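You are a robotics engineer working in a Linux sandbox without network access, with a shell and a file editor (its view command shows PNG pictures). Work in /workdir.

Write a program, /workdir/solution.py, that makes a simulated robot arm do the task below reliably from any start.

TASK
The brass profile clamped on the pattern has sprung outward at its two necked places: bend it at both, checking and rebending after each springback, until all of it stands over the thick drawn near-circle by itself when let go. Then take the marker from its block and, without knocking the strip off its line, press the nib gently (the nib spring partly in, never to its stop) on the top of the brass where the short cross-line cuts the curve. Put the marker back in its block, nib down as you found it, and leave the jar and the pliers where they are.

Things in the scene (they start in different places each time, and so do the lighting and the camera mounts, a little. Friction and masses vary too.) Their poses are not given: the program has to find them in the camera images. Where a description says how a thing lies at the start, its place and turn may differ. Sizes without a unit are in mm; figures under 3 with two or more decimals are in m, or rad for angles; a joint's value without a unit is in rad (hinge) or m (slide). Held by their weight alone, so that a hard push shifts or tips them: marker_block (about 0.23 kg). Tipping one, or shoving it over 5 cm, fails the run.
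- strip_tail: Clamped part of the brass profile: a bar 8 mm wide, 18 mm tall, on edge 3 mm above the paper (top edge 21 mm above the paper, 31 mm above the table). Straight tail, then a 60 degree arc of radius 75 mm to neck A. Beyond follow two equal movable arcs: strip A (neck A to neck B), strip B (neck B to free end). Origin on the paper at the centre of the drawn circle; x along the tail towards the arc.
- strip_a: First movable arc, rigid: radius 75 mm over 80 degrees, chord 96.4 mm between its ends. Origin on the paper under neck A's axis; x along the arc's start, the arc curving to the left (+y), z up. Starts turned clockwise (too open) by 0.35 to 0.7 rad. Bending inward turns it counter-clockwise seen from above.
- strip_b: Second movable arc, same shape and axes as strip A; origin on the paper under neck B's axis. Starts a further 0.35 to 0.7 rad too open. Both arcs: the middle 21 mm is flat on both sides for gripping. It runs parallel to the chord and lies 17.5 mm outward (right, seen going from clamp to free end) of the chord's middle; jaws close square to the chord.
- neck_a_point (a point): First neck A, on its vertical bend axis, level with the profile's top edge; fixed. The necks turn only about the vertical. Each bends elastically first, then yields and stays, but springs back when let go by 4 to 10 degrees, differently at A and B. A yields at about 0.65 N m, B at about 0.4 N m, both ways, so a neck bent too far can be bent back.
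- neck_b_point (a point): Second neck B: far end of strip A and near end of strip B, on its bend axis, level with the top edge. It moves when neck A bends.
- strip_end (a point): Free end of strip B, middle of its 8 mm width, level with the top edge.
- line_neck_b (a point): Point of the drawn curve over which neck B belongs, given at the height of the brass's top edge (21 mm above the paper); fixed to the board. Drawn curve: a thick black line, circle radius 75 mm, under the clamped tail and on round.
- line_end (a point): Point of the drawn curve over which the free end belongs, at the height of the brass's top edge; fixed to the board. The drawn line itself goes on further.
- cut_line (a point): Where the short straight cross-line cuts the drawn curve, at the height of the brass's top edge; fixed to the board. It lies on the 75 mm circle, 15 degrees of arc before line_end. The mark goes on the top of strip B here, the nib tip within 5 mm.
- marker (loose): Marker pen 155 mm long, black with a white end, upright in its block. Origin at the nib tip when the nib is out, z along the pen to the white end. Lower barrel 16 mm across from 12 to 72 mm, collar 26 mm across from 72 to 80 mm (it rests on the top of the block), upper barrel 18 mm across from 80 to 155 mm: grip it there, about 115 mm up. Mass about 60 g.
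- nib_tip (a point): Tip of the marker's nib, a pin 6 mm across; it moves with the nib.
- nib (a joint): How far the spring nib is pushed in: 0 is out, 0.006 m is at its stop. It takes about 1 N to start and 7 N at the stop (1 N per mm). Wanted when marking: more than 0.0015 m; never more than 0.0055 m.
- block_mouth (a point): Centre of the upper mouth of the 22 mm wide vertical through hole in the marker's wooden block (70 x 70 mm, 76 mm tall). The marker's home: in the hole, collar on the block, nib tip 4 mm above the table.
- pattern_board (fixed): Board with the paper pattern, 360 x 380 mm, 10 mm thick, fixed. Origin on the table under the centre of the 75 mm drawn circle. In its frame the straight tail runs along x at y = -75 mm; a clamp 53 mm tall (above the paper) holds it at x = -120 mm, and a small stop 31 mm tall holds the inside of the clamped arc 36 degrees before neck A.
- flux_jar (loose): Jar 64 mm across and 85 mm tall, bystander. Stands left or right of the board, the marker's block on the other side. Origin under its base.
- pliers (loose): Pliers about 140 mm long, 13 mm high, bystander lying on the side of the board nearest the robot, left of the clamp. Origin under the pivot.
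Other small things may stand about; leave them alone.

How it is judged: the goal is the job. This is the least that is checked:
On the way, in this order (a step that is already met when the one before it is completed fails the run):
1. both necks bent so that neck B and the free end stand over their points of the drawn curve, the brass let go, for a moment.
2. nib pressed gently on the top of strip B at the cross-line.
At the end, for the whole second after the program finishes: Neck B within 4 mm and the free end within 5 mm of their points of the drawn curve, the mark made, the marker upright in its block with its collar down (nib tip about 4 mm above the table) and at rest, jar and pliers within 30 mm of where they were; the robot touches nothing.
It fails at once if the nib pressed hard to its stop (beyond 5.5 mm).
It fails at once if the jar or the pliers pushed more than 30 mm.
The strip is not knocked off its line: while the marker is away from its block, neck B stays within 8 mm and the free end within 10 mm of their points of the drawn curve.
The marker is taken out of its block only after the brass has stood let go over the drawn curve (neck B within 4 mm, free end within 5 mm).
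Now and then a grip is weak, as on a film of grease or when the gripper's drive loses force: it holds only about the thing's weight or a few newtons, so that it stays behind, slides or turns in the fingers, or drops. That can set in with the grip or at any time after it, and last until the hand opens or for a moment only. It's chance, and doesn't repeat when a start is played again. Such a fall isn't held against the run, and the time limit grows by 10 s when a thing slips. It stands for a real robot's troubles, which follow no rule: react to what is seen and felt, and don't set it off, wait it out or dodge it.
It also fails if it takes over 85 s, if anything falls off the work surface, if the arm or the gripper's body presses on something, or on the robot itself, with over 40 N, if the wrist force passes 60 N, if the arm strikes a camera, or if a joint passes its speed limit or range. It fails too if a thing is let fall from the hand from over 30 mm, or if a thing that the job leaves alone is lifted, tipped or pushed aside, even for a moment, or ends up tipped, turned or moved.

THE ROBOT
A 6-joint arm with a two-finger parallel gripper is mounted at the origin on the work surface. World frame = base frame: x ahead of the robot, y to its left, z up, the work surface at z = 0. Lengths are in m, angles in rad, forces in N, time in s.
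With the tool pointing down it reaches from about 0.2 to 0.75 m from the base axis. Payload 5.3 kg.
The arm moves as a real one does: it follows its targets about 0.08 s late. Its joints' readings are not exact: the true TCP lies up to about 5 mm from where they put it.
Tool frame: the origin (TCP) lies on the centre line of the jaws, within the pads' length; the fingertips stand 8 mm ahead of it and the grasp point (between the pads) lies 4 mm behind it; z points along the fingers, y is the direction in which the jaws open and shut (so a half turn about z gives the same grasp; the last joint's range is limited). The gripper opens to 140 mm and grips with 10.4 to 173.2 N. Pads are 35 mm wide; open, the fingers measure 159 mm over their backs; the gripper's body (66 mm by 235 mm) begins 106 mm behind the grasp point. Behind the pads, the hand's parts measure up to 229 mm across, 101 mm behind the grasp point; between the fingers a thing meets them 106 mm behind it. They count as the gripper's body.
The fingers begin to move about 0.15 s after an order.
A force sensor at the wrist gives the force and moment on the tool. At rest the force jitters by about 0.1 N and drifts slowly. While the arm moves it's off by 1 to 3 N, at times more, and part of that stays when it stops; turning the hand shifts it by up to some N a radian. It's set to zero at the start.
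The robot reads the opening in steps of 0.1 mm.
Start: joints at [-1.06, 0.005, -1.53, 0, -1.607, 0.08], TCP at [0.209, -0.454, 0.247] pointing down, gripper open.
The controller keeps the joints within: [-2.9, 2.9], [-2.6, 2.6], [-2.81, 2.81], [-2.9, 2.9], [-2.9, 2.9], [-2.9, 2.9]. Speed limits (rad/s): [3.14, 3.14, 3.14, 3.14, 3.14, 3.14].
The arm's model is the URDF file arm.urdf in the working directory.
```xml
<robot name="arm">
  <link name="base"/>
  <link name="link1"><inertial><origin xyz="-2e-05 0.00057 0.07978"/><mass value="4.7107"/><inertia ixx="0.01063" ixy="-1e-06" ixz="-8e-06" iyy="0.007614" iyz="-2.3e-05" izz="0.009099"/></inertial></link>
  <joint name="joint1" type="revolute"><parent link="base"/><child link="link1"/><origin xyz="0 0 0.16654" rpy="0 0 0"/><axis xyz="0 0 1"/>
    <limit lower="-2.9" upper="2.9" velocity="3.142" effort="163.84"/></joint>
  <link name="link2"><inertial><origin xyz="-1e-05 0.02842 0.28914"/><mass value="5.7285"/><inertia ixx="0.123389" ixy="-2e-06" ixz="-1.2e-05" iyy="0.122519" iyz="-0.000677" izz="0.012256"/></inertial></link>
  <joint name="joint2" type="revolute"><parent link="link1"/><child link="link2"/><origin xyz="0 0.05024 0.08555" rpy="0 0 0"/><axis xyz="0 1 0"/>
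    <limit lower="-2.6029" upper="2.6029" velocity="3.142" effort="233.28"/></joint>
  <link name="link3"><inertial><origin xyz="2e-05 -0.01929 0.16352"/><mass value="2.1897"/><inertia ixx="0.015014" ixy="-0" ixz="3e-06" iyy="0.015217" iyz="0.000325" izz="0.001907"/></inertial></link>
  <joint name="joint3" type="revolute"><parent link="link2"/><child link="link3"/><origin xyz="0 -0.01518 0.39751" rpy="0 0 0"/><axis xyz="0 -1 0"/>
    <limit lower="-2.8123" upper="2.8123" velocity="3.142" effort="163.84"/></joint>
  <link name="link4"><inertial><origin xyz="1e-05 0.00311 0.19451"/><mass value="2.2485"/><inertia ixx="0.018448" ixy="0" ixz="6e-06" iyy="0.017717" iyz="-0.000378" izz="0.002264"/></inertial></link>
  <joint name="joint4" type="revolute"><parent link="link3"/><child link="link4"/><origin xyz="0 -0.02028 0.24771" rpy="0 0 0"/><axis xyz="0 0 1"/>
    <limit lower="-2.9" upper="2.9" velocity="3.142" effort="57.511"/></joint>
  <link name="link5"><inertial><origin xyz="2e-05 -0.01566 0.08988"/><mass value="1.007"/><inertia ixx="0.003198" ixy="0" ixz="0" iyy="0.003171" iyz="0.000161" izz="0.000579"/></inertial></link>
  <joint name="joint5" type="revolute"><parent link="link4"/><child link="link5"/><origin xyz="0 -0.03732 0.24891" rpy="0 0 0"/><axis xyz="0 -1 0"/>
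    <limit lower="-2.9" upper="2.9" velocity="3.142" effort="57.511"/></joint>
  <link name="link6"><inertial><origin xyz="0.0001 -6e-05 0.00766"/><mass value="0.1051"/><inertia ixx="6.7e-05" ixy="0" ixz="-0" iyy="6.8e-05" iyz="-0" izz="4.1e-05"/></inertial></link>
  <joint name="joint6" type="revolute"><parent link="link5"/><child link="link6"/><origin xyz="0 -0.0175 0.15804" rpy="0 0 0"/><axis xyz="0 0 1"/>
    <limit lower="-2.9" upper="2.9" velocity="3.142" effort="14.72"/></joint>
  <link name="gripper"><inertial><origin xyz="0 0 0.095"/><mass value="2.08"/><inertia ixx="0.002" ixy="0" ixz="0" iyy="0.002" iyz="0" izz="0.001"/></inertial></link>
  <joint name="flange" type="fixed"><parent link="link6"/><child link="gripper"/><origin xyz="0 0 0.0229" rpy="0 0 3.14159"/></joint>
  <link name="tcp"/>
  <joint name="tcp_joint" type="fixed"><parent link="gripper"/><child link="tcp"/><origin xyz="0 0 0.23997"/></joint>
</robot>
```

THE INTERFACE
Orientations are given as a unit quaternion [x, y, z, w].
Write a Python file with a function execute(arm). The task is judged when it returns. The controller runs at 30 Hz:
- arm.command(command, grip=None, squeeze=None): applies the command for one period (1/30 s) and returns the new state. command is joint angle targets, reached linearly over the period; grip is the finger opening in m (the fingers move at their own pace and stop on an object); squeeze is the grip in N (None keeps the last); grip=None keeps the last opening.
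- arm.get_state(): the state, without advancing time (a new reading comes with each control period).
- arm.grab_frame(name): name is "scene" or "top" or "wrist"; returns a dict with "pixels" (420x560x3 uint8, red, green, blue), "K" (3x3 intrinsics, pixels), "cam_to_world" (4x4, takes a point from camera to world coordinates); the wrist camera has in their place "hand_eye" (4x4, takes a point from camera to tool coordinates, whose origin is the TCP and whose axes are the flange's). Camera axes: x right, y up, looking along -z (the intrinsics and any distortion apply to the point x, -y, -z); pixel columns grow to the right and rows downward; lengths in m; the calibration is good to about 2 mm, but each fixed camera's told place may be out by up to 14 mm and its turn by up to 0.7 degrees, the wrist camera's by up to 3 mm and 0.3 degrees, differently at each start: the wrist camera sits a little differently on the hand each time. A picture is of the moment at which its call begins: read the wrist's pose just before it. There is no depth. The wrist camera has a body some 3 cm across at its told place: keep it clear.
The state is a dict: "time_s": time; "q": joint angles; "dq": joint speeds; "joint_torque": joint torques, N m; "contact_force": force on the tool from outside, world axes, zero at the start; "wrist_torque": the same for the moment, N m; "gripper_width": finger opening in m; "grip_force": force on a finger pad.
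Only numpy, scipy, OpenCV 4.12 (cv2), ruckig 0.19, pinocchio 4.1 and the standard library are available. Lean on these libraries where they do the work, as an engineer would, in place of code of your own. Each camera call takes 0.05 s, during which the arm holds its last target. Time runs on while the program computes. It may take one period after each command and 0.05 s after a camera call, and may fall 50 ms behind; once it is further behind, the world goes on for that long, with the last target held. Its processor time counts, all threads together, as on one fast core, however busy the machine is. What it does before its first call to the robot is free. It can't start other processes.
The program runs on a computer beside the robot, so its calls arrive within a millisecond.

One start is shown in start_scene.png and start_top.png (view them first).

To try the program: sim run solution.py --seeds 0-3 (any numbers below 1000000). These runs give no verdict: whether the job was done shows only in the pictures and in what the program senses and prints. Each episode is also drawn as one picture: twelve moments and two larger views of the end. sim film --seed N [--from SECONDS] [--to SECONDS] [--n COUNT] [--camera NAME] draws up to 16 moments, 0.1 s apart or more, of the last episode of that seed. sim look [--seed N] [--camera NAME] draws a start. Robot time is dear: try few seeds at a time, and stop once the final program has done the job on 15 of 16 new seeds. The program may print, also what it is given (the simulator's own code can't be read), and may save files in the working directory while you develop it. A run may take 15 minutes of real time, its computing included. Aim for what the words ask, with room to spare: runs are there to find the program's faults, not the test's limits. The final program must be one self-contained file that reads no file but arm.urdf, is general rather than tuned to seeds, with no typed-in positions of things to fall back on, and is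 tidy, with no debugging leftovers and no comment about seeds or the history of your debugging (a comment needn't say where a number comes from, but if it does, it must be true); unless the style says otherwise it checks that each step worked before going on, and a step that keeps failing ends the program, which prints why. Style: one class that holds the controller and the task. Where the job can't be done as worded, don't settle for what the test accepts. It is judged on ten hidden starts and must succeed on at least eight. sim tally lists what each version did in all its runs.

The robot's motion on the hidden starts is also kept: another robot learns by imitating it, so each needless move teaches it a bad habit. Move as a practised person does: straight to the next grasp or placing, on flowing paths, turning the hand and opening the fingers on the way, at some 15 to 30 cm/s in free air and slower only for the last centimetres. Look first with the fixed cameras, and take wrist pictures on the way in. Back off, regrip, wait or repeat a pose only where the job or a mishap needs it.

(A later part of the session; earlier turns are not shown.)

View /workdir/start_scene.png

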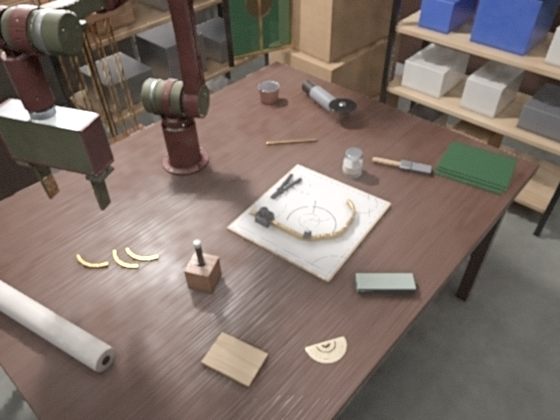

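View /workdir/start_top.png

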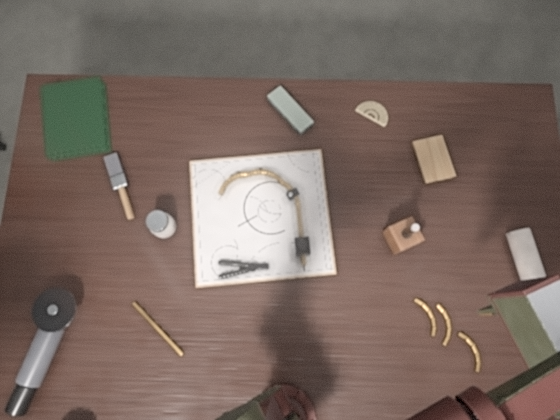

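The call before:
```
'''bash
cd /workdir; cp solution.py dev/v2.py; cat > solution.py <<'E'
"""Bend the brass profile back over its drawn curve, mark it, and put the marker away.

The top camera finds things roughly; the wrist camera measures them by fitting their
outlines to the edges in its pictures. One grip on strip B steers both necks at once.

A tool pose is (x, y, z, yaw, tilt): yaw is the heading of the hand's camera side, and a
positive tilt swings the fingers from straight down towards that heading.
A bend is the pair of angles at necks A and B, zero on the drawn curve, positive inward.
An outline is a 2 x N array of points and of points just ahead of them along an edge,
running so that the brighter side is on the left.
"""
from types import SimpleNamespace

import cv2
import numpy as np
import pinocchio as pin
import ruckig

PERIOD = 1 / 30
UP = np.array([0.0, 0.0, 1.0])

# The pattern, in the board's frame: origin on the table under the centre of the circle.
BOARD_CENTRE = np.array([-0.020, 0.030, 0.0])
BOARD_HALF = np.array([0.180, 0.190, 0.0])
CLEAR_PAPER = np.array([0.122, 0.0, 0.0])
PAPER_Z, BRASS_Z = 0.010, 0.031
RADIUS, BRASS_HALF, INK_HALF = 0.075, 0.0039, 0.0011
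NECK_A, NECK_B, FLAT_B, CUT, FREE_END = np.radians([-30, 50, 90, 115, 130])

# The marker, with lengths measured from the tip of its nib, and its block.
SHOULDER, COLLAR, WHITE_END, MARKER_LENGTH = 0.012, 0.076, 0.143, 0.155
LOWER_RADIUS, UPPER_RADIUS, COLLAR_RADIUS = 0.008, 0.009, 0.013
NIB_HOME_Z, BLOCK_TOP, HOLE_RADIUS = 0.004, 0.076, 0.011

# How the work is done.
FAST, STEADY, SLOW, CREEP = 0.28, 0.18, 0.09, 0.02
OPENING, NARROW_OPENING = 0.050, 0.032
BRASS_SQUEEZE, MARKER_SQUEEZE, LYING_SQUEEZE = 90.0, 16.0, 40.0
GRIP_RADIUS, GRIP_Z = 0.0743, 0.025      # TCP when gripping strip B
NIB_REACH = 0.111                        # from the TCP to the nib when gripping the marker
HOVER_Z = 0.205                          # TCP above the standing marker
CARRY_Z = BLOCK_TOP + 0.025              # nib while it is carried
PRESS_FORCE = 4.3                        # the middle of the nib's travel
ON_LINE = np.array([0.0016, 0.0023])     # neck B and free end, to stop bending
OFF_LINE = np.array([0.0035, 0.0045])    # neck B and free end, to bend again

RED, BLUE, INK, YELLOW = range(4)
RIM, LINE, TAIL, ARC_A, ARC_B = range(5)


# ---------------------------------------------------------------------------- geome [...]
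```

```text
seed 5: ran (28.88 s, 0.73 s of it while the program computed)
  peaks (forces smoothed over 0.04 s; joint_speed as a share of its limit): {'wrist_N': 18.06, 'joint_speed': 0.24}
  printed:
    3.17 [1] calibrate_mount [-2.49 -0.81 -1.72]
    3.17 [1] measure_pattern True [538.   -16.72  -3.96] [-21.47 -27.6 ] [ 35.92 100.12] [56 88 15 26 19]
    4.15 [2] calibrate_mount [-2.41 -0.84 -1.98]
    4.15 [2] measure_pattern True [537.64 -16.94  -3.26] [-21.   -28.62] [ 35.14 100.62] [ 18 100  14  23  30]
    5.30 [2] close_jaws True 0.008701 86.6
    7.97 [3] bend_to True [5. 5.] -> [4.81 3.71]
    9.05 [4] measure_pattern True [537.01 -17.08  -3.26] [-0.91 -3.51] [1.54 7.91] [19  9  8 23 23]
    9.77 [4] close_jaws True 0.008813999999999999 86.1
    10.93 [5] bend_to True [3.53 6.42] -> [5.69 2.97]
    11.78 [6] bend_to True [5.73 7.22] -> [6.15 6.87]
    12.83 [7] measure_pattern True [536.84 -17.27  -3.16] [ 0.27 -0.45] [0.45 0.5 ] [15  8  7 23 24]
    15.42 [8] marker_stands True [ 484.92 -433.24    0.84] at [ 481.11 -430.11  201.84]
    16.77 [8] close_jaws True 0.017515 16.0
    19.42 [10] track_slip (array([ -0.35,   0.  , -11.92]), 123.0, np.float64(0.0), False)
    20.40 [10] lower True 0.0
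    20.40 [11] track_slip (array([ -0.35,   0.  , -11.92]), 123.0, np.float64(0.0), False)
    20.40 [11] measure_pattern True [537.67 -17.93  -2.78] [ 0.11 -0.21] [0.18 0.23] [47 19 13 24 27]
    20.40 [11] carry_to_cut True
    22.17 [12] track_slip (array([ -0.35,   0.  , -11.92]), 123.0, np.float64(0.0), False)
    22.17 [12] press_nib True F 4.16 depth -8.8
    24.58 [13] track_slip (array([ -0.35,   0.  , -11.92]), 123.0, np.float64(0.0), False)
    24.58 [13] measure_hole [ 484.3  -432.89    0.84]
    24.77 [13] enter_hole True
    26.27 [13] lower True 0.2
    27.53 [14] marker_stands True [ 484.61 -432.87    1.22] at [ 484.3  -432.89  202.22]
    27.53 [14] run None
    weak: [9.4, 16.47]
    data/run_220016732.pkl
seed 6: ran (27.69 s, 0.51 s of it while the program computed)
  peaks (forces smoothed over 0.04 s; joint_speed as a share of its limit): {'wrist_N': 20.75, 'joint_speed': 0.21}
  printed:
    3.15 [1] calibrate_mount [-0.1  -0.94  1.44]
    3.15 [1] measure_pattern True [528.32  40.38  -3.63] [-39.94 -32.42] [ 65.85 154.64] [59 79 14 25 15]
    4.21 [2] calibrate_mount [-0.39 -0.86  2.03]
    4.21 [2] measure_pattern True [527.44  40.47  -3.28] [-39.9  -32.78] [ 65.79 155.13] [11 98  7 22 31]
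    5.36 [2] close_jaws True 0.008701 85.9
    8.89 [3] bend_to True [5. 5.] -> [4.57 3.7 ]
    9.97 [4] measure_pattern True [527.07  39.95  -3.79] [-1.18 -3.52] [1.98 8.53] [21 12  9 23 25]
    10.69 [4] close_jaws True 0.008813999999999999 84.9
    11.86 [5] bend_to True [3.54 6.42] -> [4.96 3.64]
    12.71 [6] bend_to True [5.74 7.22] -> [5.97 7.13]
    13.76 [7] measure_pattern True [526.87  39.63  -3.64] [ 0.12 -0.25] [0.2  0.27] [13 12  8 23 25]
    15.68 [8] marker_stands True [432.99 394.14   0.36] at [432.44 394.01 201.36]
    17.02 [8] close_jaws True 0.017627999999999998 16.0
    18.98 [10] track_slip (array([  0.3 ,   0.  , -11.97]), 123.0, np.float64(0.0), False)
    19.96 [10] lower True 0.0
    19.96 [11] track_slip (array([  0.3 ,   0.  , -11.97]), 123.0, np.float64(0.0), False)
    19.96 [11] measure_pattern True [527.74  39.63  -3.86] [0.26 0.35] [0.44 1.18] [54 23 14 24 27]
    19.96 [11] carry_to_cut True
    21.61 [12] track_slip (array([  0.3 ,   0.  , -11.97]), 123.0, np.float64(0.0), False)
    21.61 [12] press_nib True F 4.60 depth -9.0
    23.32 [13] track_slip (array([  0.3 ,   0.  , -11.97]), 123.0, np.float64(0.0), False)
    23.32 [13] measure_hole [431.57 394.15   0.36]
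    23.57 [13] enter_hole True
    25.07 [13] lower True 0.2
    26.34 [14] marker_stands True [431.23 394.35   0.14] at [431.57 394.15 201.14]
    26.34 [14] run None
    weak: [10.32, 16.73]
    data/run_220018657.pkl
seed 7: ran (27.0 s, 0.62 s of it while the program computed)
  peaks (forces smoothed over 0.04 s; joint_speed as a share of its limit): {'wrist_N': 21.81, 'joint_speed': 0.22}
  printed:
    3.03 [1] calibrate_mount [ 0.06  0.6  -0.75]
    3.03 [1] measure_pattern True [479.71 -11.57  -1.87] [-26.31 -37.02] [ 43.88 128.12] [57 68 14 26 15]
    4.02 [2] calibrate_mount [-0.13  0.48 -0.06]
    4.02 [2] measure_pattern True [479.74 -11.67  -2.11] [-26.26 -37.24] [ 43.81 128.36] [ 16 100  13  24  33]
    5.17 [2] close_jaws True 0.008701 86.1
    8.30 [3] bend_to True [5. 5.] -> [4.94 3.56]
    9.38 [4] measure_pattern True [479.46 -12.15  -3.05] [-0.97 -3.91] [1.63 8.69] [22 12  9 24 24]
    10.13 [4] close_jaws True 0.008813999999999999 84.4
    11.30 [5] bend_to True [3.71 6.67] -> [5.13 4.06]
    12.15 [6] bend_to True [5.91 7.47] -> [5.91 7.59]
    13.20 [7] measure_pattern True [479.29 -12.38  -2.96] [-0.18  0.52] [0.3 0.6] [13 11  7 23 26]
    15.08 [8] marker_stands True [457.2  354.99   1.04] at [456.32 350.95 202.04]
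    16.43 [8] close_jaws True 0.017627999999999998 16.0
    18.38 [10] track_slip (array([  0.07,   0.  , -11.96]), 123.0, np.float64(0.0), False)
    19.37 [10] lower True 0.0
    19.37 [11] track_slip (array([  0.07,   0.  , -11.96]), 123.0, np.float64(0.0), False)
    19.37 [11] measure_pattern True [480.24 -11.71  -3.28] [0.36 0.82] [0.6  2.15] [54 22 14 24 28]
    19.37 [11] carry_to_cut True
    20.95 [12] track_slip (array([  0.07,   0.  , -11.96]), 123.0, np.float64(0.0), False)
    20.95 [12] press_nib True F 4.37 depth -7.7
    22.67 [13] track_slip (array([  0.07,   0.  , -11.96]), 123.0, np.float64(0.0), False)
    22.67 [13] measure_hole [456.03 354.97   1.04]
    22.88 [13] enter_hole True
    24.38 [13] lower True 0.2
    25.65 [14] marker_stands True [455.96 355.31   0.72] at [456.03 354.97 201.72]
    25.65 [14] run None
    weak: [9.77, 16.13]
    data/run_220015487.pkl
seed 5 drawn, picture: /workdir/pics/film_34_5.png
seed 6 drawn, picture: /workdir/pics/film_34_6.png
seed 7 drawn, picture: /workdir/pics/film_34_7.png
3 run
```

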